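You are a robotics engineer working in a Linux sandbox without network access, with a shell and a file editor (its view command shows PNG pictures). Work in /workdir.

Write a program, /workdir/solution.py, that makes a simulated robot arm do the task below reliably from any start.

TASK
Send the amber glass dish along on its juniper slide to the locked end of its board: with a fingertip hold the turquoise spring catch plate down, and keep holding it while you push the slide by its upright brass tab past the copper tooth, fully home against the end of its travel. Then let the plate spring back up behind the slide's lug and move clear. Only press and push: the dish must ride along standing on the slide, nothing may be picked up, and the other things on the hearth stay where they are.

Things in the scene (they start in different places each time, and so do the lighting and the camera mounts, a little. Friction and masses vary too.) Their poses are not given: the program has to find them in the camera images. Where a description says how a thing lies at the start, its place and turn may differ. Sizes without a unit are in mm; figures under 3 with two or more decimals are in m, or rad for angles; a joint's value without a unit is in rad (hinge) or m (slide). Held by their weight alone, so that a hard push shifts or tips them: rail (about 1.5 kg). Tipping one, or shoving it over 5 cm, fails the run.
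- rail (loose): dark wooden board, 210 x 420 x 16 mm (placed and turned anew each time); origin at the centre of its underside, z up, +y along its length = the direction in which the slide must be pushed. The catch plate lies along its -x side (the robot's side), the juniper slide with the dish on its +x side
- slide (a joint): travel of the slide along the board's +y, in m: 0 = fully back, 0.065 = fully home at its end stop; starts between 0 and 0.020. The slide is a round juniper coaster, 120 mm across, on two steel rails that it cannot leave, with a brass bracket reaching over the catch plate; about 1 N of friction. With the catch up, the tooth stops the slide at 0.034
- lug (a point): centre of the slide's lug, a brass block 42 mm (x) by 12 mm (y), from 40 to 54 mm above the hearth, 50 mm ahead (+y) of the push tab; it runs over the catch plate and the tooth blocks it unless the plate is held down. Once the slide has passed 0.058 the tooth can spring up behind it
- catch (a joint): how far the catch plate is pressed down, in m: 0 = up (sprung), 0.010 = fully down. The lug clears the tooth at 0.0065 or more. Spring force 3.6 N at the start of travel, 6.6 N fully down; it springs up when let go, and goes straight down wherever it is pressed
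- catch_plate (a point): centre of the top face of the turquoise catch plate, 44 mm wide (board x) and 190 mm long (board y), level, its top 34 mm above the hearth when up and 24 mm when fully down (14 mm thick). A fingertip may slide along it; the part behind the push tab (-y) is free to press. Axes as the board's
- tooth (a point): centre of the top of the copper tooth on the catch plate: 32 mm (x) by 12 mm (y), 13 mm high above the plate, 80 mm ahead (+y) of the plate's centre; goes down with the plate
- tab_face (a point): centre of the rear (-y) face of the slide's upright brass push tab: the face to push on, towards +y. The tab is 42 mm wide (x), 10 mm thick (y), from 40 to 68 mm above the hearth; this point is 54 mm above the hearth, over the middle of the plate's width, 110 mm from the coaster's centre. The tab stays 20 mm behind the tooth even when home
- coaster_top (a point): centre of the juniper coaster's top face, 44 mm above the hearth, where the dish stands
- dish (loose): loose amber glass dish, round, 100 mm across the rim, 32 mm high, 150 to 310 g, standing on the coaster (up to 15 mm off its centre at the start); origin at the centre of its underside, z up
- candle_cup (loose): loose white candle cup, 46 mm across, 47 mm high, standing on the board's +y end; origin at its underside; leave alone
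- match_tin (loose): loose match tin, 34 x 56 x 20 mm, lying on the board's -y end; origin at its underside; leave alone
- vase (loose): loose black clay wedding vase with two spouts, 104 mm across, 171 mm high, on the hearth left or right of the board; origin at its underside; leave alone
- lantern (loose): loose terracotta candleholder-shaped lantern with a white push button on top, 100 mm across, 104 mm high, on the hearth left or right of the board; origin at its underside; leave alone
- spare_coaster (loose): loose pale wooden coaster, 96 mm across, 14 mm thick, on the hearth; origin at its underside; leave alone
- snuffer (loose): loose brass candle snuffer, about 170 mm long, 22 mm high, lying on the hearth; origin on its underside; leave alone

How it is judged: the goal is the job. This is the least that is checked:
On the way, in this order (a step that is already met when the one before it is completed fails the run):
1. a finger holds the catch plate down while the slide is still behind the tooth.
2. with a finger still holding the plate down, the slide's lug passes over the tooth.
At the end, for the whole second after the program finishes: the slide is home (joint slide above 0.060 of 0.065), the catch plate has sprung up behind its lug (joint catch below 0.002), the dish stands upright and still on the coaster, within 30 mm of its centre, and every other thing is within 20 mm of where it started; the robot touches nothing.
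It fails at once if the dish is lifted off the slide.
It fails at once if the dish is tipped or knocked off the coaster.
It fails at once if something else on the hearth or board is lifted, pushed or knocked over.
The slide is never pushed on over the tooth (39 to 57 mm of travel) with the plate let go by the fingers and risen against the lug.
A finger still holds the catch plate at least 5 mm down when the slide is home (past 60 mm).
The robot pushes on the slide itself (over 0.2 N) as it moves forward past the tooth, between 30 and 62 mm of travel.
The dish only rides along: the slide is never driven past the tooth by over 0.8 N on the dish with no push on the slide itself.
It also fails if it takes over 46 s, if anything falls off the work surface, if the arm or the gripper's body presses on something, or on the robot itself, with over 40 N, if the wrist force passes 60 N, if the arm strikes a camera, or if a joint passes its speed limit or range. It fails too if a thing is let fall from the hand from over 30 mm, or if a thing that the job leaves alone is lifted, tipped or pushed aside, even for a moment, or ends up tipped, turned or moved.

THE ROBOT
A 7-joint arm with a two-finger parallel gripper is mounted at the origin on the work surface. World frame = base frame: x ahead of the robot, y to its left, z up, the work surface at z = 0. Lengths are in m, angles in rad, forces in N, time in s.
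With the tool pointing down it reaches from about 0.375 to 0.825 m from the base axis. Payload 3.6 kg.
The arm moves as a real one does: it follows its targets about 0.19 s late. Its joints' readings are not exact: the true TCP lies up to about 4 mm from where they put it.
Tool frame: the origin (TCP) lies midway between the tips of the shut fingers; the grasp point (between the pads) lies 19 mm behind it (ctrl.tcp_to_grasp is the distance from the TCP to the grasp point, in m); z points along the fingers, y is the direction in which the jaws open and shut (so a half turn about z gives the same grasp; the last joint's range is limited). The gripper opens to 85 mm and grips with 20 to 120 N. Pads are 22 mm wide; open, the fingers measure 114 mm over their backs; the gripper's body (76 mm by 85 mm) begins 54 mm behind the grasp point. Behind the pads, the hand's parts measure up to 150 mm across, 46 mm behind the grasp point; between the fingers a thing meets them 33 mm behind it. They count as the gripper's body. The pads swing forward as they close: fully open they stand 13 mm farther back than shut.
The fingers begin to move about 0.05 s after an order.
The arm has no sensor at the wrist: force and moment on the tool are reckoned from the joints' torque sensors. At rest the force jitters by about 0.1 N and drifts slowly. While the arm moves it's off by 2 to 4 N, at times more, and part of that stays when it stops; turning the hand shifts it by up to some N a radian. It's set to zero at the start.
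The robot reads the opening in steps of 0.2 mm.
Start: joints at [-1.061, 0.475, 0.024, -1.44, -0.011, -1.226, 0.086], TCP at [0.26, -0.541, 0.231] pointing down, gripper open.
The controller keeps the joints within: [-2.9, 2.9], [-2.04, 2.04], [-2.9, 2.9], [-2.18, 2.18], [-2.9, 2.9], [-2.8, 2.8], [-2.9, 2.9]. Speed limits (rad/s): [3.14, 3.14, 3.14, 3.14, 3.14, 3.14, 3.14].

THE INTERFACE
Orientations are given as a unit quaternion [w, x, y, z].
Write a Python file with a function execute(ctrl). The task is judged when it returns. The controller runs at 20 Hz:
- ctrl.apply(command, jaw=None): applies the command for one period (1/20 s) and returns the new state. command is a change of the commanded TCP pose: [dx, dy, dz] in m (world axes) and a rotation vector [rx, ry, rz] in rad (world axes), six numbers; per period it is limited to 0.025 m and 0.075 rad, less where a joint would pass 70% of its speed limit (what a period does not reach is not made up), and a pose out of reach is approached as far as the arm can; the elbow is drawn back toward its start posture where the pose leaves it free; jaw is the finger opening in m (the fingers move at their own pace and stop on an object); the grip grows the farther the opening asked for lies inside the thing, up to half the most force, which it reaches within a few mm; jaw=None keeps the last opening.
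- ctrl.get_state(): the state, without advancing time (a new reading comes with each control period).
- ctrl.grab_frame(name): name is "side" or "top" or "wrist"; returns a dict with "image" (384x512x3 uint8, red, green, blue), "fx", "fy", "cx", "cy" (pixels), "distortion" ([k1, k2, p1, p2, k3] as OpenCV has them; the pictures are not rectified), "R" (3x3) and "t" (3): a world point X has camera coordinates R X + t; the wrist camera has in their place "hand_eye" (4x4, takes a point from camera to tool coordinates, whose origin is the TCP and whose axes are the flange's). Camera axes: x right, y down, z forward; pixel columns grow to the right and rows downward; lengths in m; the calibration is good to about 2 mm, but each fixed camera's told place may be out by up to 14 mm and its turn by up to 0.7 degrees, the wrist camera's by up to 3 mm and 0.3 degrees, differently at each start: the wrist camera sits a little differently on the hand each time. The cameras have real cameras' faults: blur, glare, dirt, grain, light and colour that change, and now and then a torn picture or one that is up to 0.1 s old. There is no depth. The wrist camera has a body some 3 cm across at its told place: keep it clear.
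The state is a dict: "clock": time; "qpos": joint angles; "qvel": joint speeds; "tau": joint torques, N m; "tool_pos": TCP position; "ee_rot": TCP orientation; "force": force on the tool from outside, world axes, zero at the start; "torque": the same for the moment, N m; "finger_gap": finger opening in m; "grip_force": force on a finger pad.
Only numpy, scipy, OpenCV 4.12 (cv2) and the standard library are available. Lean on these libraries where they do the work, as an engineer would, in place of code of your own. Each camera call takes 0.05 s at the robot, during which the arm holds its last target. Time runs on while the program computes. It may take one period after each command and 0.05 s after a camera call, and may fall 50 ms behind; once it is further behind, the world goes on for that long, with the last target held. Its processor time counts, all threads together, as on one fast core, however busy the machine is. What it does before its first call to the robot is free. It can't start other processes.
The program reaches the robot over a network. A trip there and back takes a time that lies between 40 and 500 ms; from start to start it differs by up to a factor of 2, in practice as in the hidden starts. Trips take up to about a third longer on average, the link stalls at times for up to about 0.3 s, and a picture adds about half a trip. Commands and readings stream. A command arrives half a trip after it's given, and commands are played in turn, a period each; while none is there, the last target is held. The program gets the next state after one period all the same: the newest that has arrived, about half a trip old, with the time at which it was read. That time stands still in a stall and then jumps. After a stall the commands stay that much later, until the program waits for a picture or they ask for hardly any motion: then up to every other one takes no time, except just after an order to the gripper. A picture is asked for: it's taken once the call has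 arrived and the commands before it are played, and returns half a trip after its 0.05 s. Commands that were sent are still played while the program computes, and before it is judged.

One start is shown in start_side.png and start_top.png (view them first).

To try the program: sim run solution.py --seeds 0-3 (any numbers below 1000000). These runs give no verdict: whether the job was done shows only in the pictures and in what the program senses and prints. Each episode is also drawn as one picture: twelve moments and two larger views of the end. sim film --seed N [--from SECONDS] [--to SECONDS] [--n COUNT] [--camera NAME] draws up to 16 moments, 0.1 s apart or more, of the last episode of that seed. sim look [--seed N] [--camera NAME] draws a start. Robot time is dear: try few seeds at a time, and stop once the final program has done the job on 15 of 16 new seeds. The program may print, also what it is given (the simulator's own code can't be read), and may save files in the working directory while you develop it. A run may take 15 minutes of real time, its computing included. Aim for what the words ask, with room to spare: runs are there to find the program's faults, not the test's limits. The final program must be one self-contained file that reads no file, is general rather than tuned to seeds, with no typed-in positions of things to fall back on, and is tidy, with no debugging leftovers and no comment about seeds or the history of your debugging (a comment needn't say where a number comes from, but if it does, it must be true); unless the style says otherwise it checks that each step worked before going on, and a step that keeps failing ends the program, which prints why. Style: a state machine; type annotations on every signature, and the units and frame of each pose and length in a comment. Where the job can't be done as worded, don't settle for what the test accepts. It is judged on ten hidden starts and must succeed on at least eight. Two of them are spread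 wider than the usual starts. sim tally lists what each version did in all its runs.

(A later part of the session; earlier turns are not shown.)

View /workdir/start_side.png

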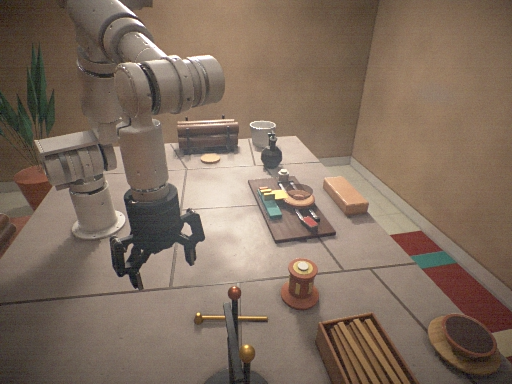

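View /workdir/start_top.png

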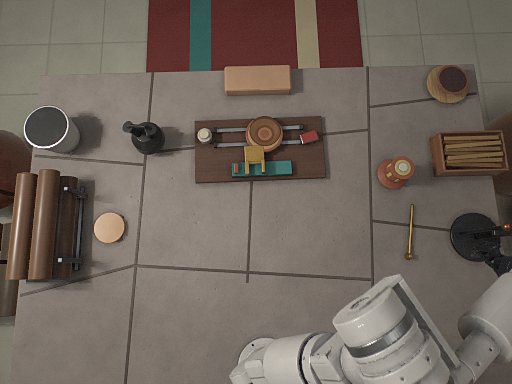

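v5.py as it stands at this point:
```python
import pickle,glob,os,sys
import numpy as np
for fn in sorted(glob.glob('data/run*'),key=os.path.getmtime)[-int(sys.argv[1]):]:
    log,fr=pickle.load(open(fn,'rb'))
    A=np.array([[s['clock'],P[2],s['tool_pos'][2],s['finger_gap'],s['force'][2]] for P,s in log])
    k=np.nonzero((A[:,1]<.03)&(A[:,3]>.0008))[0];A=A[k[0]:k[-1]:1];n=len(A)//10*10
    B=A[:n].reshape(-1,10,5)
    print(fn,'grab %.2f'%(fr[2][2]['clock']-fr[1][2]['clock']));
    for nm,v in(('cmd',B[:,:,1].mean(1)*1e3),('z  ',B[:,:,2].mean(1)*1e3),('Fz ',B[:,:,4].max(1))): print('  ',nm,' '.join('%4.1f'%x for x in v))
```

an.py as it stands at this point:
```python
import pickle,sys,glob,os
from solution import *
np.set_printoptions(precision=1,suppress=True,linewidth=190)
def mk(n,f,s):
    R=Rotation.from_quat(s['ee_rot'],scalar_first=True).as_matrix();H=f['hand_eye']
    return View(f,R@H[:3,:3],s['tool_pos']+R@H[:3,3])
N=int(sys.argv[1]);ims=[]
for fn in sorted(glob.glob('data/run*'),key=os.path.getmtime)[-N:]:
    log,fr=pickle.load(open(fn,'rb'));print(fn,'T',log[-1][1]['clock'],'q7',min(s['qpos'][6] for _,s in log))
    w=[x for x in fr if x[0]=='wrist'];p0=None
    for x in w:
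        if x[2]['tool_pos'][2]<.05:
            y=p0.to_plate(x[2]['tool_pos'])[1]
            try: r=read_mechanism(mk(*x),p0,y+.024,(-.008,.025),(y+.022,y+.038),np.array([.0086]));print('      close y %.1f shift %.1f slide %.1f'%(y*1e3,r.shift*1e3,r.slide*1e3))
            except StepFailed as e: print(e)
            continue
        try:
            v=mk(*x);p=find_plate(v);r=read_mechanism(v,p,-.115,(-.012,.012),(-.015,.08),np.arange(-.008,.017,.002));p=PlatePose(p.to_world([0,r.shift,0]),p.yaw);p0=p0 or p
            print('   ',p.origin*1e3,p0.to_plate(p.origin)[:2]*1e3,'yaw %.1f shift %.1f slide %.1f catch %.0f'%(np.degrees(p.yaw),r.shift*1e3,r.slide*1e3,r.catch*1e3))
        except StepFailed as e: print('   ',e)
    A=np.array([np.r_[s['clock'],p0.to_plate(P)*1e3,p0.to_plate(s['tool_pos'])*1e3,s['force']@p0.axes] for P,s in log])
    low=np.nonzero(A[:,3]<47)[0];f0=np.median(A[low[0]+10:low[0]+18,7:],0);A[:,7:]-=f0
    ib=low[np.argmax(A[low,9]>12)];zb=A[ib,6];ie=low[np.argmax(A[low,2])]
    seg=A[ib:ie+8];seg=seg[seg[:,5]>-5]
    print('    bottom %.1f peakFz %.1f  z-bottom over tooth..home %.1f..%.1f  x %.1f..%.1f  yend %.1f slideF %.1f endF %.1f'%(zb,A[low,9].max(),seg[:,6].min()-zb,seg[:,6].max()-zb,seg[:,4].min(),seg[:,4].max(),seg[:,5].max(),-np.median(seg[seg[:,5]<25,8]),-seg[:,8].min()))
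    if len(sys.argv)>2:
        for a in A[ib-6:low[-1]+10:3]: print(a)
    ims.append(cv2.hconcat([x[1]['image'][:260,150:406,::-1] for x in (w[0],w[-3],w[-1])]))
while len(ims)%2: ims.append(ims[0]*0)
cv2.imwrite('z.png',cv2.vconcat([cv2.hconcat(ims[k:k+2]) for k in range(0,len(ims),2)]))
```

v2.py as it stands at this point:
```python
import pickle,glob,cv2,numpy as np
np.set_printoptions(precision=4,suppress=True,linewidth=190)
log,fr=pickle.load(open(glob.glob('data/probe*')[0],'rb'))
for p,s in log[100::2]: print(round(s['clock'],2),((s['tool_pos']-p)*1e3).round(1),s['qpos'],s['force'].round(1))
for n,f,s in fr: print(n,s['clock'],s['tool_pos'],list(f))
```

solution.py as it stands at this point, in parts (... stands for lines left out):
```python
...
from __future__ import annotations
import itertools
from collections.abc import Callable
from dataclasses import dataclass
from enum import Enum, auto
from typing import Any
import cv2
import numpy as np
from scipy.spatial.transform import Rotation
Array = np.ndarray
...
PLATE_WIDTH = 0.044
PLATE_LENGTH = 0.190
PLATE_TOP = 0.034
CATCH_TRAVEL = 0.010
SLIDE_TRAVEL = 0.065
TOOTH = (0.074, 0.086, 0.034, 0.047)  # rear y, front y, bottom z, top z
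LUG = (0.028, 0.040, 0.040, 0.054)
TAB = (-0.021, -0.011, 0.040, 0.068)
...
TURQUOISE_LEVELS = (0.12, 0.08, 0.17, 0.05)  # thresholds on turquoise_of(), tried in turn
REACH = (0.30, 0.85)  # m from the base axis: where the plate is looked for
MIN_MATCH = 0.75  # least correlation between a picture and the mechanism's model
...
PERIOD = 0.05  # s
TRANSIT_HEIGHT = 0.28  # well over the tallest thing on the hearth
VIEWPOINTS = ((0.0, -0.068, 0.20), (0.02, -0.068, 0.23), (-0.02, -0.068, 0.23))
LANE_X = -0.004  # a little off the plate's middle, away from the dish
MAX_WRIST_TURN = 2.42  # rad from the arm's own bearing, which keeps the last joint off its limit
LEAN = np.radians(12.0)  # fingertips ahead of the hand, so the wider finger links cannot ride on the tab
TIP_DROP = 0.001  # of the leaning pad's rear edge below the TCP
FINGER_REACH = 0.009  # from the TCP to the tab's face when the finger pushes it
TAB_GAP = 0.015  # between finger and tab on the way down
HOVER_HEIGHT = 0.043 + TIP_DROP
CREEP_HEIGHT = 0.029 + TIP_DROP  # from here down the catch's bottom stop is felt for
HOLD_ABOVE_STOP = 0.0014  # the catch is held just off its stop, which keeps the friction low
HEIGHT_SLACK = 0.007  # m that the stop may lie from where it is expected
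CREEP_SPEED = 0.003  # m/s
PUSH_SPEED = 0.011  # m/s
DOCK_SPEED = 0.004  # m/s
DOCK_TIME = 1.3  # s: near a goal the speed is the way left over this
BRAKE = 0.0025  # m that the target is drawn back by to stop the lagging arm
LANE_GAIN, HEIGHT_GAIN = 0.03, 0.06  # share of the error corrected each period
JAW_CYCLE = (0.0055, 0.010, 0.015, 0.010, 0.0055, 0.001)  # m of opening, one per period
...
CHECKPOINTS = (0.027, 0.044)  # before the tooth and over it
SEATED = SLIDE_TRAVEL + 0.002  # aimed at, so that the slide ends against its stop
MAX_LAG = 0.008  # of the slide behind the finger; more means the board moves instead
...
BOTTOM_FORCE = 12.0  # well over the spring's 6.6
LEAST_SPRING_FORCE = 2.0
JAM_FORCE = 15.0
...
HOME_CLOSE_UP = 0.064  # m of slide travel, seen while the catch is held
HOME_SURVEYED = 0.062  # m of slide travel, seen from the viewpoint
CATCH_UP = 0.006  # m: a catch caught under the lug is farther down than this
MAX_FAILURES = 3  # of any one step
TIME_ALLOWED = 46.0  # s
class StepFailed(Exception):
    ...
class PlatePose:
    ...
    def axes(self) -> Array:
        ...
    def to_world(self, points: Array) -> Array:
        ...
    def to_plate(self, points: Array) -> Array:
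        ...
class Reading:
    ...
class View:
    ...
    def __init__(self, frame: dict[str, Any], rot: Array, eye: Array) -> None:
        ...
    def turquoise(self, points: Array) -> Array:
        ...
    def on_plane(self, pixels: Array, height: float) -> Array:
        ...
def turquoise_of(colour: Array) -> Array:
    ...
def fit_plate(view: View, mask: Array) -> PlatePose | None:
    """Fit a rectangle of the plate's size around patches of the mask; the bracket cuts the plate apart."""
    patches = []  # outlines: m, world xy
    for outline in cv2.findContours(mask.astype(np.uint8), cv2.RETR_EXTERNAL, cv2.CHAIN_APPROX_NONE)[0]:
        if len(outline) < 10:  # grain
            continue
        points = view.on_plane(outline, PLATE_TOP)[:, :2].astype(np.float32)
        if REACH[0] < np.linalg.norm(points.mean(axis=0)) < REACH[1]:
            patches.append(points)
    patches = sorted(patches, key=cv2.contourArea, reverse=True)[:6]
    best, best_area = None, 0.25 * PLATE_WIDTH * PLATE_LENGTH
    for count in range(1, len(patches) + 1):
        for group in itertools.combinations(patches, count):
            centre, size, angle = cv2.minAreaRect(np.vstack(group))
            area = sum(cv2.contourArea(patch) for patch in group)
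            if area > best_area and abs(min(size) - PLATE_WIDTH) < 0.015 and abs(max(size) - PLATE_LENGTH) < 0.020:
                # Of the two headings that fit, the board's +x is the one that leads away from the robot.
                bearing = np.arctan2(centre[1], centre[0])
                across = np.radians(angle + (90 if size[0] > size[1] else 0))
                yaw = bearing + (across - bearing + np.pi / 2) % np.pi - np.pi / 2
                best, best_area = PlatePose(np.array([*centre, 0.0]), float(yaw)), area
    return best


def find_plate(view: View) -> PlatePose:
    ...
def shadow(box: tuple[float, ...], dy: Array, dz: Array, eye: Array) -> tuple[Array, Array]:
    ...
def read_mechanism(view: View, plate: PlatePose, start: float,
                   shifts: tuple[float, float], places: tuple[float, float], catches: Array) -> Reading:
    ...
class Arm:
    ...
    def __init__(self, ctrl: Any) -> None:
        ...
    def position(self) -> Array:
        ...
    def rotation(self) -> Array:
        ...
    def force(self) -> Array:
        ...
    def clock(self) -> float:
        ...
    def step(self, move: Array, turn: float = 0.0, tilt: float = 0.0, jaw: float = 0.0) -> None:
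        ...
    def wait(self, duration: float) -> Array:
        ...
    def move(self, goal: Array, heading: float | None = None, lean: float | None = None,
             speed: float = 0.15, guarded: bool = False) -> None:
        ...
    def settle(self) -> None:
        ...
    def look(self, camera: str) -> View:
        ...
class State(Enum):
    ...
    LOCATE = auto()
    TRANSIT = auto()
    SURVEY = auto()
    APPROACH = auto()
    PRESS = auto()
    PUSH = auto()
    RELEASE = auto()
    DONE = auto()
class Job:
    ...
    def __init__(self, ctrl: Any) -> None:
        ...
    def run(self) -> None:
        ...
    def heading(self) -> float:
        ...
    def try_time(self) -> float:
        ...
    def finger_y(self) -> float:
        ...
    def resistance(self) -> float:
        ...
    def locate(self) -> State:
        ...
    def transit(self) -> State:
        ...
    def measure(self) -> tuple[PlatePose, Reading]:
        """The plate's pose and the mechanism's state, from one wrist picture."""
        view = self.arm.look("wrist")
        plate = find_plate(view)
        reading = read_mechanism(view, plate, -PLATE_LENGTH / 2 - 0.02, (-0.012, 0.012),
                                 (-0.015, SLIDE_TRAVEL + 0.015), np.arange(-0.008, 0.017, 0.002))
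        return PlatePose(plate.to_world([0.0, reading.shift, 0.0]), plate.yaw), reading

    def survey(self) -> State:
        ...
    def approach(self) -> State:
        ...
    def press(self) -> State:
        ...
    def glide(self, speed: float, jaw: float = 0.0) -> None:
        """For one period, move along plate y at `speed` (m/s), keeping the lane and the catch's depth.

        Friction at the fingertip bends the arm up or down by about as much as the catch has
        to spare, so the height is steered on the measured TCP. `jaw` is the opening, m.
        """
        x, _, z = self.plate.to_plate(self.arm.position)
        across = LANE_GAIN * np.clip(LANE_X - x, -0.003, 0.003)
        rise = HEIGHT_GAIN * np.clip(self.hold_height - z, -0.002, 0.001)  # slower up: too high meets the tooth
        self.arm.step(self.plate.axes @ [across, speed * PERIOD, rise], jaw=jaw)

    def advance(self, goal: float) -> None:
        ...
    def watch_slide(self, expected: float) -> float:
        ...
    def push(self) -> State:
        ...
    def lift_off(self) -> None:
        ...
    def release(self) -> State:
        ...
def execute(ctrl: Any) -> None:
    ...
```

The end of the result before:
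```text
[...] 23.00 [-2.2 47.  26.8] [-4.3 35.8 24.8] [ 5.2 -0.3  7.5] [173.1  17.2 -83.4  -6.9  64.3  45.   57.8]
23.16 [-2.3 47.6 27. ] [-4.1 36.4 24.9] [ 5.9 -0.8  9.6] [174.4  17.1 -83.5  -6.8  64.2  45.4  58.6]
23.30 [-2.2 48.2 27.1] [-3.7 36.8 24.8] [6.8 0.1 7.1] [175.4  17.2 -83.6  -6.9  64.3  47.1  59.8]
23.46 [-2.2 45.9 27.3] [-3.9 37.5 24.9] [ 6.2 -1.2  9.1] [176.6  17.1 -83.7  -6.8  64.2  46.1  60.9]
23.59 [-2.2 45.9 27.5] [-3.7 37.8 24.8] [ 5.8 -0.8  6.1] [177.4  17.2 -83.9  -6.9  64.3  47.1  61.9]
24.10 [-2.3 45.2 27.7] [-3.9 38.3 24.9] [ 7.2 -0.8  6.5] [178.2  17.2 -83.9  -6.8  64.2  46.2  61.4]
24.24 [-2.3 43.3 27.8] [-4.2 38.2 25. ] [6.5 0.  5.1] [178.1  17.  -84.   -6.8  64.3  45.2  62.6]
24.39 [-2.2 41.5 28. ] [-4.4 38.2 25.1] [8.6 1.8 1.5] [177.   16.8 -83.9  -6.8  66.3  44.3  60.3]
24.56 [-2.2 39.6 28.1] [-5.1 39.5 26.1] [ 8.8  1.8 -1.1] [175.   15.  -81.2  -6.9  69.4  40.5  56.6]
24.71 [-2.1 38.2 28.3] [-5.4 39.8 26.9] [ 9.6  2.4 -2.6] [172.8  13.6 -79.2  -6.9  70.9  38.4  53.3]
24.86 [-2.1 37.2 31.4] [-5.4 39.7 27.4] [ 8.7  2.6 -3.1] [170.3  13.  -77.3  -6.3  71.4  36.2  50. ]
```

```bash
cd /workdir; python3 - <<'E'
s=open('solution.py').read()
def rep(a,b):
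    global s
    assert s.count(a)==1,(a,s.count(a)); s=s.replace(a,b)
rep("HOLD_ABOVE_STOP = 0.0014","HOLD_ABOVE_STOP = 0.0012")
rep("HEIGHT_SLACK = 0.007","HOLD_BAND = (-0.0025, 0.001)  # the commanded height stays this near the held one\nHEIGHT_SLACK = 0.007")
rep('''        rise = HEIGHT_GAIN * np.clip(self.hold_height - z, -0.002, 0.001)  # slower up: too high meets the tooth
''','''        offset = self.arm.target[2] - self.hold_height
        rise = np.clip(offset + HEIGHT_GAIN * (self.hold_height - z), *HOLD_BAND) - offset
''')
rep('''to spare, so the height is steered on the measured TCP. `jaw` is the opening, m.''','''to spare, so the height is steered on the measured TCP; but only within HOLD_BAND, or a
        sticking joint would store up a jump. `jaw` is the opening, m.''')
rep('''            if area > best_area and abs(min(size) - PLATE_WIDTH) < 0.015 and abs(max(size) - PLATE_LENGTH) < 0.020:
''','''            # At home the lug and the tooth hide the plate's front end, so it may look short.
            fits = abs(min(size) - PLATE_WIDTH) < 0.015 and -0.030 < max(size) - PLATE_LENGTH < 0.020
            if fits and area > best_area:
''')
rep("-PLATE_LENGTH / 2 - 0.02, (-0.012, 0.012),\n                                 (-0.015, SLIDE_TRAVEL + 0.015)","-PLATE_LENGTH / 2 - 0.015, (-0.010, 0.018),\n                                 (-0.015, SLIDE_TRAVEL + 0.02)")
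open('solution.py','w').write(s)
a=open('an.py').read()
a=a.replace("-.115,(-.012,.012),(-.015,.08)","-.11,(-.01,.018),(-.015,.085)")
open('an.py','w').write(a)
E
cat solution.py logger.py > dev.py; sim run dev.py --seeds 8,13; python3 an.py 2; python3 v5.py 2; cat solution.py
```

```text
seed 8: ran (29.64 s, 0.05 s of it while the program computed)
  peaks (forces smoothed over 0.04 s; joint_speed as a share of its limit): {'wrist_N': 17.17, 'joint_speed': 0.21}
  printed:
    Done: the slide is home (65.0 mm by the camera) and the catch is up.
    data/run_027134.pkl
seed 13: ran (30.12 s, 0.06 s of it while the program computed)
  peaks (forces smoothed over 0.04 s; joint_speed as a share of its limit): {'wrist_N': 17.95, 'joint_speed': 0.24}
  printed:
    Done: the slide is home (65.3 mm by the camera) and the catch is up.
    data/run_286796.pkl
seed 8 drawn, picture: /workdir/pics/film_21_8.png
seed 13 drawn, picture: /workdir/pics/film_21_13.png
2 run
data/run_286796.pkl T 28.2167 q7 -1.731870078940463
    [506.6 -35.2   0. ] [0. 0.] yaw -14.2 shift -0.5 slide 1.5 catch -2
    [507.9 -34.8   0. ] [1.2 0.7] yaw -14.5 shift 0.0 slide 1.0 catch -2
      close y 0.1 shift -1.5 slide 32.6
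      close y 12.2 shift -1.5 slide 43.7
      close y 36.7 shift 0.5 slide 66.2
    [507.2 -33.1   0. ] [0.1 2.2] yaw -14.8 shift 0.5 slide 66.5 catch 0
    [507.5 -32.2   0. ] [0.1 3.2] yaw -14.9 shift 1.5 slide 64.0 catch -4
    bottom 24.5 peakFz 18.9  z-bottom over tooth..home 1.0..1.5  x -3.5..-0.8  yend 36.5 slideF 2.7 endF 7.8
data/run_027134.pkl T 27.9583 q7 -1.8126745785196432
    [550.9 139.3   0. ] [0. 0.] yaw 16.0 shift 0.0 slide 17.5 catch -2
    [550.9 139.3   0. ] [-0. -0.] yaw 15.8 shift 0.0 slide 17.5 catch -2
      close y -1.6 shift -1.0 slide 29.4
      close y 13.9 shift -0.5 slide 43.4
      close y 37.8 shift 1.0 slide 65.8
    [547.2 142.7   0. ] [-2.6  4.2] yaw 15.0 shift 1.5 slide 65.0 catch -4
    [547.  143.3   0. ] [-2.6  4.9] yaw 15.1 shift 1.5 slide 65.0 catch -4
    bottom 24.4 peakFz 16.3  z-bottom over tooth..home 0.3..0.5  x -4.8..-2.5  yend 37.8 slideF 2.8 endF 7.3
data/run_286796.pkl grab 0.19
   cmd 26.3 26.7 26.7 26.5 26.1 25.9 25.9 25.9 26.0 25.9 25.9 25.8 25.9 26.0 26.0 26.0 25.9 25.9 26.0 26.0 26.0 26.0 26.0 25.9
   z   24.8 25.1 25.8 26.3 26.1 25.9 25.7 25.7 25.7 25.8 25.8 25.7 25.5 25.6 25.8 25.8 25.7 25.6 25.6 25.7 25.7 25.7 25.8 25.9
   Fz  11.3  7.6  7.1  6.9  6.8  6.4  5.1  5.5  5.2  5.3  5.6  6.1  6.1  5.9  5.6  6.2  6.3  5.9  6.5  6.8  7.5  6.7  6.0  5.0
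data/run_027134.pkl grab 0.13
   cmd 26.2 26.6 26.6 26.6 26.6 26.6 26.6 26.6 26.6 26.6 26.6 26.6 26.6 26.6 26.6 26.6 26.6 26.6 26.6 26.6 26.6
   z   24.8 24.8 24.8 24.8 24.8 24.9 24.9 24.9 24.9 24.9 24.9 24.9 24.9 24.9 24.9 24.9 24.9 24.9 24.8 24.9 24.8
   Fz  12.7 11.0  9.8  9.1  9.1  9.4  9.9 10.0  9.8  8.9  7.9  9.2  9.3 10.6  8.6  9.5  8.9 10.2  9.7 11.0 10.5
"""Hold the spring catch down with the shut fingertips and push the slide home by its tab.

The board grips the hearth hardly more than a sliding fingertip grips the catch plate. So:
  * during the push the jaws work open and shut a little; the tips then slip mostly sideways,
    in opposite directions, and drag the board along much less;
  * the end stop cannot be told by force, and the wrist camera measures the slide's travel instead.

Frames (lengths in m, angles in rad, forces in N, times in s):
  world  the robot's base frame, z up from the hearth.
  plate  origin on the hearth under the centre of the catch plate, axes as the board's:
         +y is the way the slide is pushed, z is the world's z.
  tool   origin at the TCP, z along the fingers, y the way the jaws move.
"""
from __future__ import annotations

import itertools
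from collections.abc import Callable
from dataclasses import dataclass
from enum import Enum, auto
from typing import Any

import cv2
import numpy as np
from scipy.spatial.transform import Rotation

Array = np.ndarray

# The mechanism: m, plate frame, with the slide fully back and the catch up.
PLATE_WIDTH = 0.044
PLATE_LENGTH = 0.190
PLATE_TOP = 0.034
CATCH_TRAVEL = 0.010
SLIDE_TRAVEL = 0.065
TOOTH = (0.074, 0.086, 0.034, 0.047)  # rear y, front y, bottom z, top z
LUG = (0.028, 0.040, 0.040, 0.054)
TAB = (-0.021, -0.011, 0.040, 0.068)

# Vision.
TURQUOISE_LEVELS = (0.12, 0.08, 0.17, 0.05)  # thresholds on turquoise_of(), tried in turn
REACH = (0.30, 0.85)  # m from the base axis: where the plate is looked for
MIN_MATCH = 0.75  # least correlation between a picture and the mechanism's model

# Motion: places are the TCP's, in m in the plate frame.
PERIOD = 0.05  # s
TRANSIT_HEIGHT = 0.28  # well over the tallest thing on the hearth
VIEWPOINTS = ((0.0, -0.068, 0.20), (0.02, -0.068, 0.23), (-0.02, -0.068, 0.23))
LANE_X = -0.004  # a little off the plate's middle, away from the dish
MAX_WRIST_TURN = 2.42  # rad from the arm's own bearing, which keeps the last joint off its limit
LEAN = np.radians(12.0)  # fingertips ahead of the hand, so the wider finger links cannot ride on the tab
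TIP_DROP = 0.001  # of the leaning pad's rear edge below the TCP
FINGER_REACH = 0.009  # from the TCP to the tab's face when the finger pushes it
TAB_GAP = 0.015  # between finger and tab on the way down
HOVER_HEIGHT = 0.043 + TIP_DROP
CREEP_HEIGHT = 0.029 + TIP_DROP  # from here down the catch's bottom stop is felt for
HOLD_ABOVE_STOP = 0.0012  # the catch is held just off its stop, which keeps the friction low
HOLD_BAND = (-0.0025, 0.001)  # the commanded height stays this near the held one
HEIGHT_SLACK = 0.007  # m that the stop may lie from where it is expected
CREEP_SPEED = 0.003  # m/s
PUSH_SPEED = 0.011  # m/s
DOCK_SPEED = 0.004  # m/s
DOCK_TIME = 1.3  # s: near a goal the speed is the way left over this
BRAKE = 0.0025  # m that the target is drawn back by to stop the lagging arm
LANE_GAIN, HEIGHT_GAIN = 0.03, 0.06  # share of the error corrected each period
JAW_CYCLE = (0.0055, 0.010, 0.015, 0.010, 0.0055, 0.001)  # m of opening, one per period

# The push: m of slide travel.
CHECKPOINTS = (0.027, 0.044)  # before the tooth and over it
SEATED = SLIDE_TRAVEL + 0.002  # aimed at, so that the slide ends against its stop
MAX_LAG = 0.008  # of the slide behind the finger; more means the board moves instead

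# Forces, N.
BOTTOM_FORCE = 12.0  # well over the spring's 6.6
LEAST_SPRING_FORCE = 2.0
JAM_FORCE = 15.0

# What counts as done, and when to give up.
HOME_CLOSE_UP = 0.064  # m of slide travel, seen while the catch is held
HOME_SURVEYED = 0.062  # m of slide travel, seen from the viewpoint
CATCH_UP = 0.006  # m: a catch caught under the lug is farther down than this
MAX_FAILURES = 3  # of any one step
TIME_ALLOWED = 46.0  # s


class StepFailed(Exception):
    """A step did not do its work; the message says why."""


@dataclass(frozen=True)
class PlatePose:
    """The plate frame in the world."""

    origin: Array  # m, world
    yaw: float  # rad about world z

    @property
    def axes(self) -> Array:
        """The plate's axes as columns, world."""
        return Rotation.from_euler("z", self.yaw).as_matrix()

    def to_world(self, points: Array) -> Array:
        """Points (m) from the plate frame to the world."""
        return np.asarray(points) @ self.axes.T + self.origin

    def to_plate(self, points: Array) -> Array:
        """Points (m) from the world to the plate frame."""
        return (np.asarray(points) - self.origin) @ self.axes


@dataclass(frozen=True)
class Reading:
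    """The mechanism as one picture shows it."""

    shift: float  # m along plate y: how far it lies ahead of the assumed plate pose
    slide: float  # m of slide travel
    catch: float  # m that the catch is down


class View:
    """One picture, placed in the world; `rot` and `eye` (m) are the camera's world pose."""

    def __init__(self, frame: dict[str, Any], rot: Array, eye: Array) -> None:
        self.rot, self.eye = rot, eye
        self.matrix = np.array([[frame["fx"], 0, frame["cx"]], [0, frame["fy"], frame["cy"]], [0, 0, 1]])
        self.distortion = np.asarray(frame["distortion"], float)
        self.image = cv2.GaussianBlur(frame["image"].astype(np.float32), (0, 0), 0.7)

    def turquoise(self, points: Array) -> Array:
        """How turquoise the picture is at a grid of world points (m); 0 outside it."""
        local = (points.reshape(-1, 3) - self.eye) @ self.rot
        pixels, _ = cv2.projectPoints(local, np.zeros(3), np.zeros(3), self.matrix, self.distortion)
        pixels = pixels.reshape(*points.shape[:2], 2).astype(np.float32)
        colour = cv2.remap(self.image, pixels, None, cv2.INTER_LINEAR)
        return turquoise_of(colour)

    def on_plane(self, pixels: Array, height: float) -> Array:
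        """World points (m) where the pixels' rays meet the level plane at `height` (m, world z)."""
        flat = cv2.undistortPoints(pixels.astype(float).reshape(-1, 1, 2), self.matrix, self.distortion)
        rays = np.c_[flat.reshape(-1, 2), np.ones(len(flat))] @ self.rot.T
        return self.eye + rays * ((height - self.eye[2]) / rays[:, 2:])


def turquoise_of(colour: Array) -> Array:
    """Green over red as a share of both, damped in the dark where grain rules."""
    red, green = colour[..., 0], colour[..., 1]
    return (green - red) / (green + red + 20.0)


def fit_plate(view: View, mask: Array) -> PlatePose | None:
    """Fit a rectangle of the plate's size around patches of the mask; the bracket cuts the plate apart."""
    patches = []  # outlines: m, world xy
    for outline in cv2.findContours(mask.astype(np.uint8), cv2.RETR_EXTERNAL, cv2.CHAIN_APPROX_NONE)[0]:
        if len(outline) < 10:  # grain
            continue
        points = view.on_plane(outline, PLATE_TOP)[:, :2].astype(np.float32)
        if REACH[0] < np.linalg.norm(points.mean(axis=0)) < REACH[1]:
            patches.append(points)
    patches = sorted(patches, key=cv2.contourArea, reverse=True)[:6]
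    best, best_area = None, 0.25 * PLATE_WIDTH * PLATE_LENGTH
    for count in range(1, len(patches) + 1):
        for group in itertools.combinations(patches, count):
            centre, size, angle = cv2.minAreaRect(np.vstack(group))
            area = sum(cv2.contourArea(patch) for patch in group)
            # At home the lug and the tooth hide the plate's front end, so it may look short.
            fits = abs(min(size) - PLATE_WIDTH) < 0.015 and -0.030 < max(size) - PLATE_LENGTH < 0.020
            if fits and area > best_area:
                # Of the two headings that fit, the board's +x is the one that leads away from the robot.
                bearing = np.arctan2(centre[1], centre[0])
                across = np.radians(angle + (90 if size[0] > size[1] else 0))
                yaw = bearing + (across - bearing + np.pi / 2) % np.pi - np.pi / 2
                best, best_area = PlatePose(np.array([*centre, 0.0]), float(yaw)), area
    return best


def find_plate(view: View) -> PlatePose:
    """Find the catch plate by its colour and size."""
    score = turquoise_of(view.image)
    for level in TURQUOISE_LEVELS:
        plate = fit_plate(view, score > level)
        if plate is not None:
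            return plate
    raise StepFailed("no turquoise shape of the catch plate's size is in view")


def shadow(box: tuple[float, ...], dy: Array, dz: Array, eye: Array) -> tuple[Array, Array]:
    """The span of plate y (m) at the height PLATE_TOP that a box, moved by dy and dz (m), hides from `eye` (m, plate)."""
    corners = [eye[1] + (y + dy - eye[1]) * (eye[2] - PLATE_TOP) / (eye[2] - z - dz)
               for y in box[:2] for z in box[2:]]
    return np.min(corners, axis=0), np.max(corners, axis=0)


def read_mechanism(view: View, plate: PlatePose, start: float,
                   shifts: tuple[float, float], places: tuple[float, float], catches: Array) -> Reading:
    """Match the turquoise stripes along the plate's middle against those the mechanism would leave bare.

    Only what is seen ahead of `start` (m, plate y) is used. The search covers the range `shifts`,
    the range `places` for shift plus slide travel, and the catch depths `catches` (all m).
    """
    step = 0.0005  # m
    ys = np.arange(start, PLATE_LENGTH / 2 + shifts[1] + 0.01, step)
    grid = np.stack(np.meshgrid(np.linspace(-0.012, 0.002, 9), ys, [PLATE_TOP]), axis=-1)[:, :, 0]
    seen = np.median(view.turquoise(plate.to_world(grid)), axis=1)
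    seen = np.clip(seen, -0.08, 0.08)
    seen -= seen.mean()
    total = np.r_[0.0, np.cumsum(seen)]
    edges = np.r_[ys, ys[-1] + step] - step / 2

    eye = plate.to_plate(view.eye)
    shift, place, catch = np.meshgrid(np.arange(*shifts, step), np.arange(*places, step), catches)
    possible = np.abs(place - shift - SLIDE_TRAVEL / 2) < SLIDE_TRAVEL / 2 + 0.005
    if not possible.any():
        raise StepFailed("the slide cannot be where it is sought")
    shift, place, catch = shift[possible], place[possible], catch[possible]
    face = (-PLATE_LENGTH / 2, PLATE_LENGTH / 2, PLATE_TOP, PLATE_TOP)
    rear, front = np.clip(shadow(face, shift, -catch, eye), edges[0], edges[-1])
    covers = np.array([shadow(TAB, place, 0.0, eye), shadow(LUG, place, 0.0, eye),
                       shadow(TOOTH, shift, -catch, eye)]).clip(rear, front)
    # With the covers' starts and ends sorted apart, the bare spans lie from each end to the next start.
    lows = np.vstack([rear, np.sort(covers[:, 1], axis=0)])
    highs = np.maximum(np.vstack([np.sort(covers[:, 0], axis=0), front]), lows)
    overlap = (np.interp(highs, edges, total) - np.interp(lows, edges, total)).sum(axis=0)
    bare = (highs - lows).sum(axis=0) / step
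    match = overlap / (np.linalg.norm(seen) * np.sqrt(bare * (1 - bare / len(ys))) + 1e-9)
    best = int(np.argmax(match))
    if match[best] < MIN_MATCH:
        raise StepFailed("the tab, lug and tooth cannot be made out")
    return Reading(float(shift[best]), float(place[best] - shift[best]), float(catch[best]))


class Arm:
    """The arm, fingers pointing down, and the pose it was last told to take."""

    def __init__(self, ctrl: Any) -> None:
        self.ctrl = ctrl
        self.state: dict[str, Any] = ctrl.get_state()
        self.target = self.position  # m, world: commanded TCP
        tool_x = self.rotation[:, 0]
        self.heading = float(np.arctan2(tool_x[1], tool_x[0]))  # rad, world: commanded way of the tool's x
        self.lean = 0.0  # rad that the fingers are commanded to point towards that heading

    @property
    def position(self) -> Array:
        """Measured TCP: m, world."""
        return np.array(self.state["tool_pos"])

    @property
    def rotation(self) -> Array:
        """Measured tool axes as columns, world."""
        return Rotation.from_quat(np.roll(self.state["ee_rot"], -1)).as_matrix()

    @property
    def force(self) -> Array:
        """Force on the tool: N, world."""
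        return np.array(self.state["force"])

    @property
    def clock(self) -> float:
        """Time of the newest reading, s."""
        return float(self.state["clock"])

    def step(self, move: Array, turn: float = 0.0, tilt: float = 0.0, jaw: float = 0.0) -> None:
        """For one period, add `move` (m, world) to the target, `turn` to the heading and `tilt` to the lean (rad).

        `jaw` is the fingers' opening, m.
        """
        before = Rotation.from_euler("ZY", [self.heading, -self.lean])
        self.target = self.target + move
        self.heading += turn
        self.lean += tilt
        change = Rotation.from_euler("ZY", [self.heading, -self.lean]) * before.inv()
        self.state = self.ctrl.apply(np.r_[move, change.as_rotvec()], jaw=jaw)

    def wait(self, duration: float) -> Array:
        """Hold the target for `duration` (s); return the median force meanwhile (N, world)."""
        forces = []
        for _ in range(round(duration / PERIOD)):
            self.step(np.zeros(3))
            forces.append(self.force)
        return np.median(forces, axis=0)

    def move(self, goal: Array, heading: float | None = None, lean: float | None = None,
             speed: float = 0.15, guarded: bool = False) -> None:
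        """Ease along a line to `goal` (m, world), `heading` and `lean` (rad), at a mean `speed` (m/s) at most.

        A guarded move ends in a failure if the tool lands on something.
        """
        path = goal - self.target
        turn = 0.0 if heading is None else heading - self.heading
        tilt = 0.0 if lean is None else lean - self.lean
        duration = max(np.linalg.norm(path) / speed, abs(turn) / 0.9, abs(tilt) / 0.3, 0.5)
        phase = np.linspace(0.0, 1.0, int(np.ceil(duration / PERIOD)) + 1)
        free_force = self.force[2]
        for share in np.diff(phase ** 2 * (3 - 2 * phase)):
            self.step(path * share, turn * share, tilt * share)
            if guarded and self.force[2] - free_force > JAM_FORCE:
                raise StepFailed("the fingers met something on the way down")

    def settle(self) -> None:
        """Wait until the arm has caught up with its target."""
        for _ in range(round(2.5 / PERIOD)):
            if np.linalg.norm(self.position - self.target) < 0.007:
                self.wait(0.3)
                return
            self.step(np.zeros(3))
        self.target = self.position
        raise StepFailed("the arm did not reach its target")

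    def look(self, camera: str) -> View:
        """Take a picture; the arm must be at rest for the wrist camera."""
        frame = self.ctrl.grab_frame(camera)
        self.state = self.ctrl.get_state()
        if camera == "wrist":
            mount = np.asarray(frame["hand_eye"])
            return View(frame, self.rotation @ mount[:3, :3], self.position + self.rotation @ mount[:3, 3])
        rot = np.asarray(frame["R"]).T
        return View(frame, rot, -rot @ np.asarray(frame["t"]))


class State(Enum):
    """The steps of the job."""

    LOCATE = auto()
    TRANSIT = auto()
    SURVEY = auto()
    APPROACH = auto()
    PRESS = auto()
    PUSH = auto()
    RELEASE = auto()
    DONE = auto()


class Job:
    """The state machine. Each step returns the next state or raises StepFailed.

    SURVEY both measures the start and checks the result: it ends the job only when it sees the
    slide home and the catch up, and otherwise begins another try.
    """

    def __init__(self, ctrl: Any) -> None:
        self.arm = Arm(ctrl)
        self.failures = dict.fromkeys(State, 0)
        self.plate = PlatePose(np.zeros(3), 0.0)  # set by LOCATE
        self.slide = 0.0  # m of travel, as last known
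        self.catch_zero: float | None = None  # m: what the first survey read for the sprung catch
        self.free_force = np.zeros(3)  # N, world: the reading with nothing touched
        self.hold_height: float | None = None  # m, world z of the TCP while it holds the catch down
        self.jaw_cycle = itertools.cycle(JAW_CYCLE)

    def run(self) -> None:
        """Step through the states, and print how the job ended."""
        # For each state: its step, and the state that follows a failure.
        steps: dict[State, tuple[Callable[[], State], State]] = {
            State.LOCATE: (self.locate, State.LOCATE),
            State.TRANSIT: (self.transit, State.TRANSIT),
            State.SURVEY: (self.survey, State.SURVEY),
            State.APPROACH: (self.approach, State.RELEASE),
            State.PRESS: (self.press, State.RELEASE),
            State.PUSH: (self.push, State.RELEASE),
            State.RELEASE: (self.release, State.RELEASE),
        }
        state = State.LOCATE
        while state is not State.DONE:
            if state is State.APPROACH and self.arm.clock + self.try_time > TIME_ALLOWED:
                print("Gave up: the slide is not seen locked at home, and no time is left for another try.")
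                return
            step, fallback = steps[state]
            try:
                state = step()
            except StepFailed as why:
                print(f"{state.name} failed: {why}")
                self.failures[state] += 1
                if self.failures[state] == MAX_FAILURES:
                    if fallback is State.RELEASE:
                        self.lift_off()
                    print(f"Gave up: {state.name} failed {MAX_FAILURES} times.")
                    return
                state = fallback
        print(f"Done: the slide is home ({self.slide * 1000:.1f} mm by the camera) and the catch is up.")

    @property
    def heading(self) -> float:
        """Tool heading (rad, world) with a pad's edge to the tab and the wrist camera ahead of it."""
        bearing = np.arctan2(self.plate.origin[1], self.plate.origin[0])
        return float(min(self.plate.yaw + np.pi / 2, bearing + MAX_WRIST_TURN))

    @property
    def try_time(self) -> float:
        """About how long a try takes from APPROACH to the end, s."""
        return 15.0 + 1.3 * (SLIDE_TRAVEL - self.slide) / PUSH_SPEED

    @property
    def finger_y(self) -> float:
        """Measured TCP along the plate: m, plate y."""
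        return float(self.plate.to_plate(self.arm.position)[1])

    @property
    def resistance(self) -> float:
        """Force against the push, N."""
        return float((self.free_force - self.arm.force) @ self.plate.axes[:, 1])

    def locate(self) -> State:
        """Find the plate roughly, from the top camera."""
        self.plate = find_plate(self.arm.look("top"))
        return State.TRANSIT

    def transit(self) -> State:
        """Shut the fingers and bring the hand over the plate."""
        self.arm.move(np.r_[self.arm.target[:2], TRANSIT_HEIGHT])
        self.arm.move(self.plate.to_world([*VIEWPOINTS[0][:2], TRANSIT_HEIGHT]), self.heading, speed=0.2)
        return State.SURVEY

    def measure(self) -> tuple[PlatePose, Reading]:
        """The plate's pose and the mechanism's state, from one wrist picture."""
        view = self.arm.look("wrist")
        plate = find_plate(view)
        reading = read_mechanism(view, plate, -PLATE_LENGTH / 2 - 0.015, (-0.010, 0.018),
                                 (-0.015, SLIDE_TRAVEL + 0.02), np.arange(-0.008, 0.017, 0.002))
        return PlatePose(plate.to_world([0.0, reading.shift, 0.0]), plate.yaw), reading

    def survey(self) -> State:
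        """Measure the mechanism from above, twice over; after a failure, from another place."""
        self.arm.move(self.plate.to_world(VIEWPOINTS[self.failures[State.SURVEY]]), self.heading, lean=0.0)
        self.arm.settle()
        (other_plate, other), (plate, reading) = self.measure(), self.measure()
        if np.linalg.norm(plate.origin - other_plate.origin) > 0.004 or abs(reading.slide - other.slide) > 0.004:
            raise StepFailed("two pictures disagree")
        self.plate, self.slide = plate, (reading.slide + other.slide) / 2
        catch = (reading.catch + other.catch) / 2
        if self.catch_zero is None:
            self.catch_zero = catch
        if self.slide >= HOME_SURVEYED and catch - self.catch_zero < CATCH_UP:
            return State.DONE
        return State.APPROACH

    def approach(self) -> State:
        """Hover just over the free part of the plate, behind the tab."""
        y = TAB[0] + self.slide - TAB_GAP - FINGER_REACH
        self.arm.move(self.plate.to_world([LANE_X, y, TAB[3] + 0.03]), self.heading, LEAN)
        self.arm.move(self.plate.to_world([LANE_X, y, HOVER_HEIGHT]), speed=0.07, guarded=True)
        self.arm.settle()
        if self.arm.state["finger_gap"] > 0.003:
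            raise StepFailed("the fingers are not shut")
        self.free_force = self.arm.wait(0.25)
        return State.PRESS

    def press(self) -> State:
        """Press the catch down until its stop is felt, then ease off that stop."""
        arm = self.arm
        expected = PLATE_TOP - CATCH_TRAVEL + TIP_DROP  # m, world z of the TCP
        arm.move(np.r_[arm.target[:2], CREEP_HEIGHT], speed=0.015, guarded=True)
        while arm.force[2] - self.free_force[2] < BOTTOM_FORCE:
            if arm.target[2] < expected - HEIGHT_SLACK - 0.003:
                raise StepFailed("the catch's bottom stop was not felt")
            arm.step(np.array([0.0, 0.0, -CREEP_SPEED * PERIOD]))
        bottom = arm.position[2]
        if abs(bottom - expected) > HEIGHT_SLACK:
            raise StepFailed(f"the fingers were stopped {bottom * 1000:.0f} mm above the hearth")
        self.hold_height = bottom + HOLD_ABOVE_STOP
        arm.step(np.array([0.0, 0.0, self.hold_height - arm.target[2]]))
        arm.wait(0.4)
        if arm.wait(0.25)[2] - self.free_force[2] < LEAST_SPRING_FORCE:
            raise StepFailed("the catch's spring is not felt")
        return State.PUSH

    def glide(self, speed: float, jaw: float = 0.0) -> None:
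        """For one period, move along plate y at `speed` (m/s), keeping the lane and the catch's depth.

        Friction at the fingertip bends the arm up or down by about as much as the catch has
        to spare, so the height is steered on the measured TCP; but only within HOLD_BAND, or a
        sticking joint would store up a jump. `jaw` is the opening, m.
        """
        x, _, z = self.plate.to_plate(self.arm.position)
        across = LANE_GAIN * np.clip(LANE_X - x, -0.003, 0.003)
        offset = self.arm.target[2] - self.hold_height
        rise = np.clip(offset + HEIGHT_GAIN * (self.hold_height - z), *HOLD_BAND) - offset
        self.arm.step(self.plate.axes @ [across, speed * PERIOD, rise], jaw=jaw)

    def advance(self, goal: float) -> None:
        """Work the fingertips along the held plate to `goal` (m, plate y), and come to rest."""
        deadline = self.arm.clock + 4.0 + (goal - self.finger_y) / PUSH_SPEED
        coast = 0.001  # m that the lagging arm runs on
        while (left := goal - self.finger_y) > coast:
            if self.resistance > JAM_FORCE or self.arm.clock > deadline:
                raise StepFailed("the fingers are stuck")
            self.glide(float(np.clip(left / DOCK_TIME, DOCK_SPEED, PUSH_SPEED)), next(self.jaw_cycle))
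        self.glide(-BRAKE / PERIOD, next(self.jaw_cycle))
        for _ in range(round(0.3 / PERIOD)):
            self.glide(0.0, next(self.jaw_cycle))

    def watch_slide(self, expected: float) -> float:
        """The slide's travel (m) seen close up while the catch is held, or the `expected` if glare hides it."""
        view = self.arm.look("wrist")
        start = self.finger_y + FINGER_REACH + 0.015  # m, plate y: past the tab, whose brass mirrors the plate
        place = self.finger_y + FINGER_REACH - TAB[0]  # m: the tab lies against the finger
        try:
            return read_mechanism(view, self.plate, start, (-0.008, 0.025), (place - 0.008, place + 0.008),
                                  np.array([CATCH_TRAVEL - HOLD_ABOVE_STOP])).slide
        except StepFailed as why:
            print(f"PUSH goes on by the arm's own reading: {why}")
            return expected

    def push(self) -> State:
        """Push the slide home by its tab in stages, seeing after each that it has kept up with the finger."""
        origin = TAB[0] - FINGER_REACH  # m, plate y: the TCP pushing a slide of no travel
        stages = [stage for stage in CHECKPOINTS if stage > self.slide + 0.004] + [SEATED, SEATED]
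        for stage in stages:
            self.advance(origin + stage)
            expected = min(self.finger_y - origin, SLIDE_TRAVEL)
            self.slide = self.watch_slide(expected)
            if stage == SEATED and self.slide >= HOME_CLOSE_UP:
                return State.RELEASE
            if expected - self.slide > MAX_LAG:
                raise StepFailed(f"the slide stays at {self.slide * 1000:.0f} mm while the finger moves on")
            origin = self.finger_y - self.slide
        raise StepFailed(f"the slide stops at {self.slide * 1000:.0f} mm")

    def lift_off(self) -> None:
        """Take the load off the tab, then let the catch up and rise clear of the slide."""
        arm = self.arm
        if self.hold_height is not None:
            lead = self.plate.to_plate(arm.target)[1] - self.finger_y  # m that the arm is wound up by
            duration = 0.6  # s
            for _ in range(round(duration / PERIOD)):
                self.glide(-lead / duration)
            self.hold_height = None
            arm.move(arm.target + self.plate.axes @ [0.0, -0.005, 0.015], speed=0.025)
        arm.move(np.r_[arm.target[:2], max(arm.target[2], TAB[3] + 0.04)], speed=0.1)

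    def release(self) -> State:
        """Let go of the mechanism; the survey that follows shows the result."""
        self.lift_off()
        return State.SURVEY


def execute(ctrl: Any) -> None:
    """Do the job."""
    Job(ctrl).run()
```

```bash
cd /workdir; python3 - <<'E'
s=open('solution.py').read()
def rep(a,b):
    global s
    assert s.count(a)==1,(a,s.count(a)); s=s.replace(a,b)
rep("cannot be told by force, and","is hard to tell by force, and")
rep('''def shadow(box: tuple[float, ...], dy: Array, dz: Array, eye: Array) -> tuple[Array, Array]:
    """The span of plate y (m) at the height PLATE_TOP that a box, moved by dy and dz (m), hides from `eye` (m, plate)."""''',
'''def shadow(box: tuple[float, ...], dy: Array, dz: Array | float, eye: Array) -> tuple[Array, Array]:
    """The span of y at the height PLATE_TOP that a box, moved by dy and dz, hides from `eye` (all m, plate)."""''')
rep("HEIGHT_SLACK = 0.007","SAFE_DEPTH = 0.0072  # m: the push waits while the catch is less far down than this\nHEIGHT_SLACK = 0.007")
rep('''            self.glide(float(np.clip(left / DOCK_TIME, DOCK_SPEED, PUSH_SPEED)), next(self.jaw_cycle))
''','''            self.least_depth = min(self.least_depth, self.depth)
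            speed = float(np.clip(left / DOCK_TIME, DOCK_SPEED, PUSH_SPEED))
            self.glide(speed if self.depth > SAFE_DEPTH else 0.0, next(self.jaw_cycle))
''')
rep('''    @property
    def resistance''','''    @property
    def depth(self) -> float:
        """How far the held catch is down, by the measured TCP, m."""
        return float(CATCH_TRAVEL - HOLD_ABOVE_STOP + self.hold_height - self.arm.position[2])

    @property
    def resistance''')
rep("        self.catch_zero: float | None = None  # m: what the first survey read for the sprung catch\n",
"        self.first_plate: PlatePose | None = None  # where the first survey found it\n        self.catch_zero = 0.0  # m: what the first survey read for the sprung catch\n        self.least_depth = CATCH_TRAVEL  # m: of the catch while the slide was pushed\n")
rep('''        if self.catch_zero is None:
            self.catch_zero = catch
''','''        if self.first_plate is None:
            self.first_plate, self.catch_zero = plate, catch
''')
rep('''        print(f"Done: the slide is home ({self.slide * 1000:.1f} mm by the camera) and the catch is up.")
''','''        moved = np.linalg.norm(self.plate.origin - self.first_plate.origin)  # m
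        print(f"Done: the slide is home ({self.slide * 1000:.1f} mm by the camera) and the catch is up. It was "
              f"held at least {self.least_depth * 1000:.1f} mm down; the board moved {moved * 1000:.0f} mm.")
''')
rep("BOTTOM_FORCE = 12.0  # well over the spring's 6.6","BOTTOM_FORCE = 12.0  # well over the spring's 6.6")
open('solution.py','w').write(s)
E
for s in $(seq 200 239); do sim look --seed $s --camera top; done > looks.txt
cat > t4.py <<'E'
import pickle,glob
from solution import *
log,fr=pickle.load(open(glob.glob('data/probe*')[0],'rb'))
f=dict(fr[0][1])
for l in open('looks.txt'):
    f['image']=cv2.imread(l.split()[-1])[...,::-1];v=View(f,f['R'].T,-f['R'].T@f['t']);sc=turquoise_of(v.image)
    r=[fit_plate(v,sc>t) for t in TURQUOISE_LEVELS]
    print(l.split('/')[-1].strip(),' | '.join('-' if p is None else '%4.0f %4.0f %3.0f'%(*p.origin[:2]*1e3,np.degrees(p.yaw)) for p in r))
E
python3 t4.py
```

```text
look_8.png  454  140 -12 |  453  140 -12 |  454  140 -12 |  453  140 -12
look_9.png  471   22   6 |  471   22   6 |  471   22   6 |  471   22   6
look_10.png  480   29  12 |  480   30  12 |  481   29  12 |  481   29  12
look_11.png  578   34 -16 |  578   34 -16 |  578   34 -16 |  578   33 -16
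look_12.png - |  505  197 -17 | - |  505  197 -17
look_13.png  575 -121 -22 |  575 -121 -21 |  575 -121 -21 |  575 -121 -21
look_14.png  570   -2 -12 |  570   -2 -12 |  570   -2 -12 |  570   -2 -12
look_15.png  450    9   2 |  450    9   2 |  450    9   2 |  451    9   2
look_16.png  595  -25  -2 |  593  -25  -1 |  593  -24  -1 |  593  -25  -2
look_17.png  602   93 -33 |  602   93 -33 |  602   92 -33 |  602   94 -33
look_18.png  579  -47   9 |  579  -47   9 |  579  -48   9 |  579  -48   9
look_19.png  530  -46   2 |  530  -47   2 | - |  529  -47   3
look_20.png  463  -81  10 |  463  -81  10 |  463  -82  10 |  463  -81  10
look_21.png - |  545  145  -2 | - |  545  145  -2
look_22.png  432  -22  12 |  432  -22  12 |  432  -22  13 |  432  -22  12
look_23.png  547  -72  23 |  547  -72  22 |  548  -73  22 |  547  -72  22
look_24.png  521  -23   2 |  521  -23   3 |  522  -24   2 |  520  -24   3
look_25.png  602   92   6 |  602   92   6 |  601   92   6 |  601   92   6
look_26.png  514   -8   6 |  514   -8   6 |  514   -8   6 |  514   -8   6
look_27.png  475 -108  29 |  475 -109  29 |  475 -109  29 |  475 -108  28
look_28.png  567  -84  16 |  566  -84  16 |  567  -84  16 |  566  -84  16
look_29.png  549 -143  10 |  549 -143   9 |  549 -143   9 |  549 -143   9
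look_30.png  511   55  17 |  510   55  17 |  511   54  17 |  511   54  16
look_31.png  427  -74 -14 |  426  -74 -14 |  426  -74 -15 |  425  -74 -14
look_32.png  549  -29 -25 |  549  -28 -25 |  548  -28 -25 |  549  -29 -24
look_33.png  570    8 -12 |  570    9 -12 |  570    8 -12 |  570    8 -12
look_34.png  591    0  14 |  591    0  14 |  591    1  14 |  590    1  14
look_35.png  428   35  -9 |  428   35  -9 |  429   36  -9 |  428   35  -9
look_36.png  410 -111 -15 |  409 -111 -15 |  409 -111 -15 |  410 -111 -15
look_37.png  435  173 -17 |  436  174 -17 |  435  172 -17 |  435  174 -17
look_38.png  513  101  31 |  513  101  31 |  513  101  31 |  513  101  30
look_39.png  511  139 -16 |  511  139 -16 |  510  138 -16 |  511  139 -16
look_40.png  495  -19 -16 |  495  -19 -15 |  495  -19 -16 |  495  -20 -15
look_41.png  561  -43   2 |  561  -43   2 |  560  -43   2 |  561  -43   2
look_42.png  566   93 -16 |  566   93 -16 |  565   91 -16 |  566   93 -16
look_43.png  526  -99 -25 |  526  -99 -25 |  526  -99 -25 |  526  -99 -25
look_44.png  512  -12  10 |  512  -12  10 |  512  -12  10 |  512  -13  10
look_45.png  514 -136   4 |  514 -136   3 |  514 -136   4 |  514 -136   4
look_46.png  559  -55   2 |  559  -55   1 | - |  559  -55   1
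look_47.png - |  451   -5  -8 | - |  451   -5  -8
```

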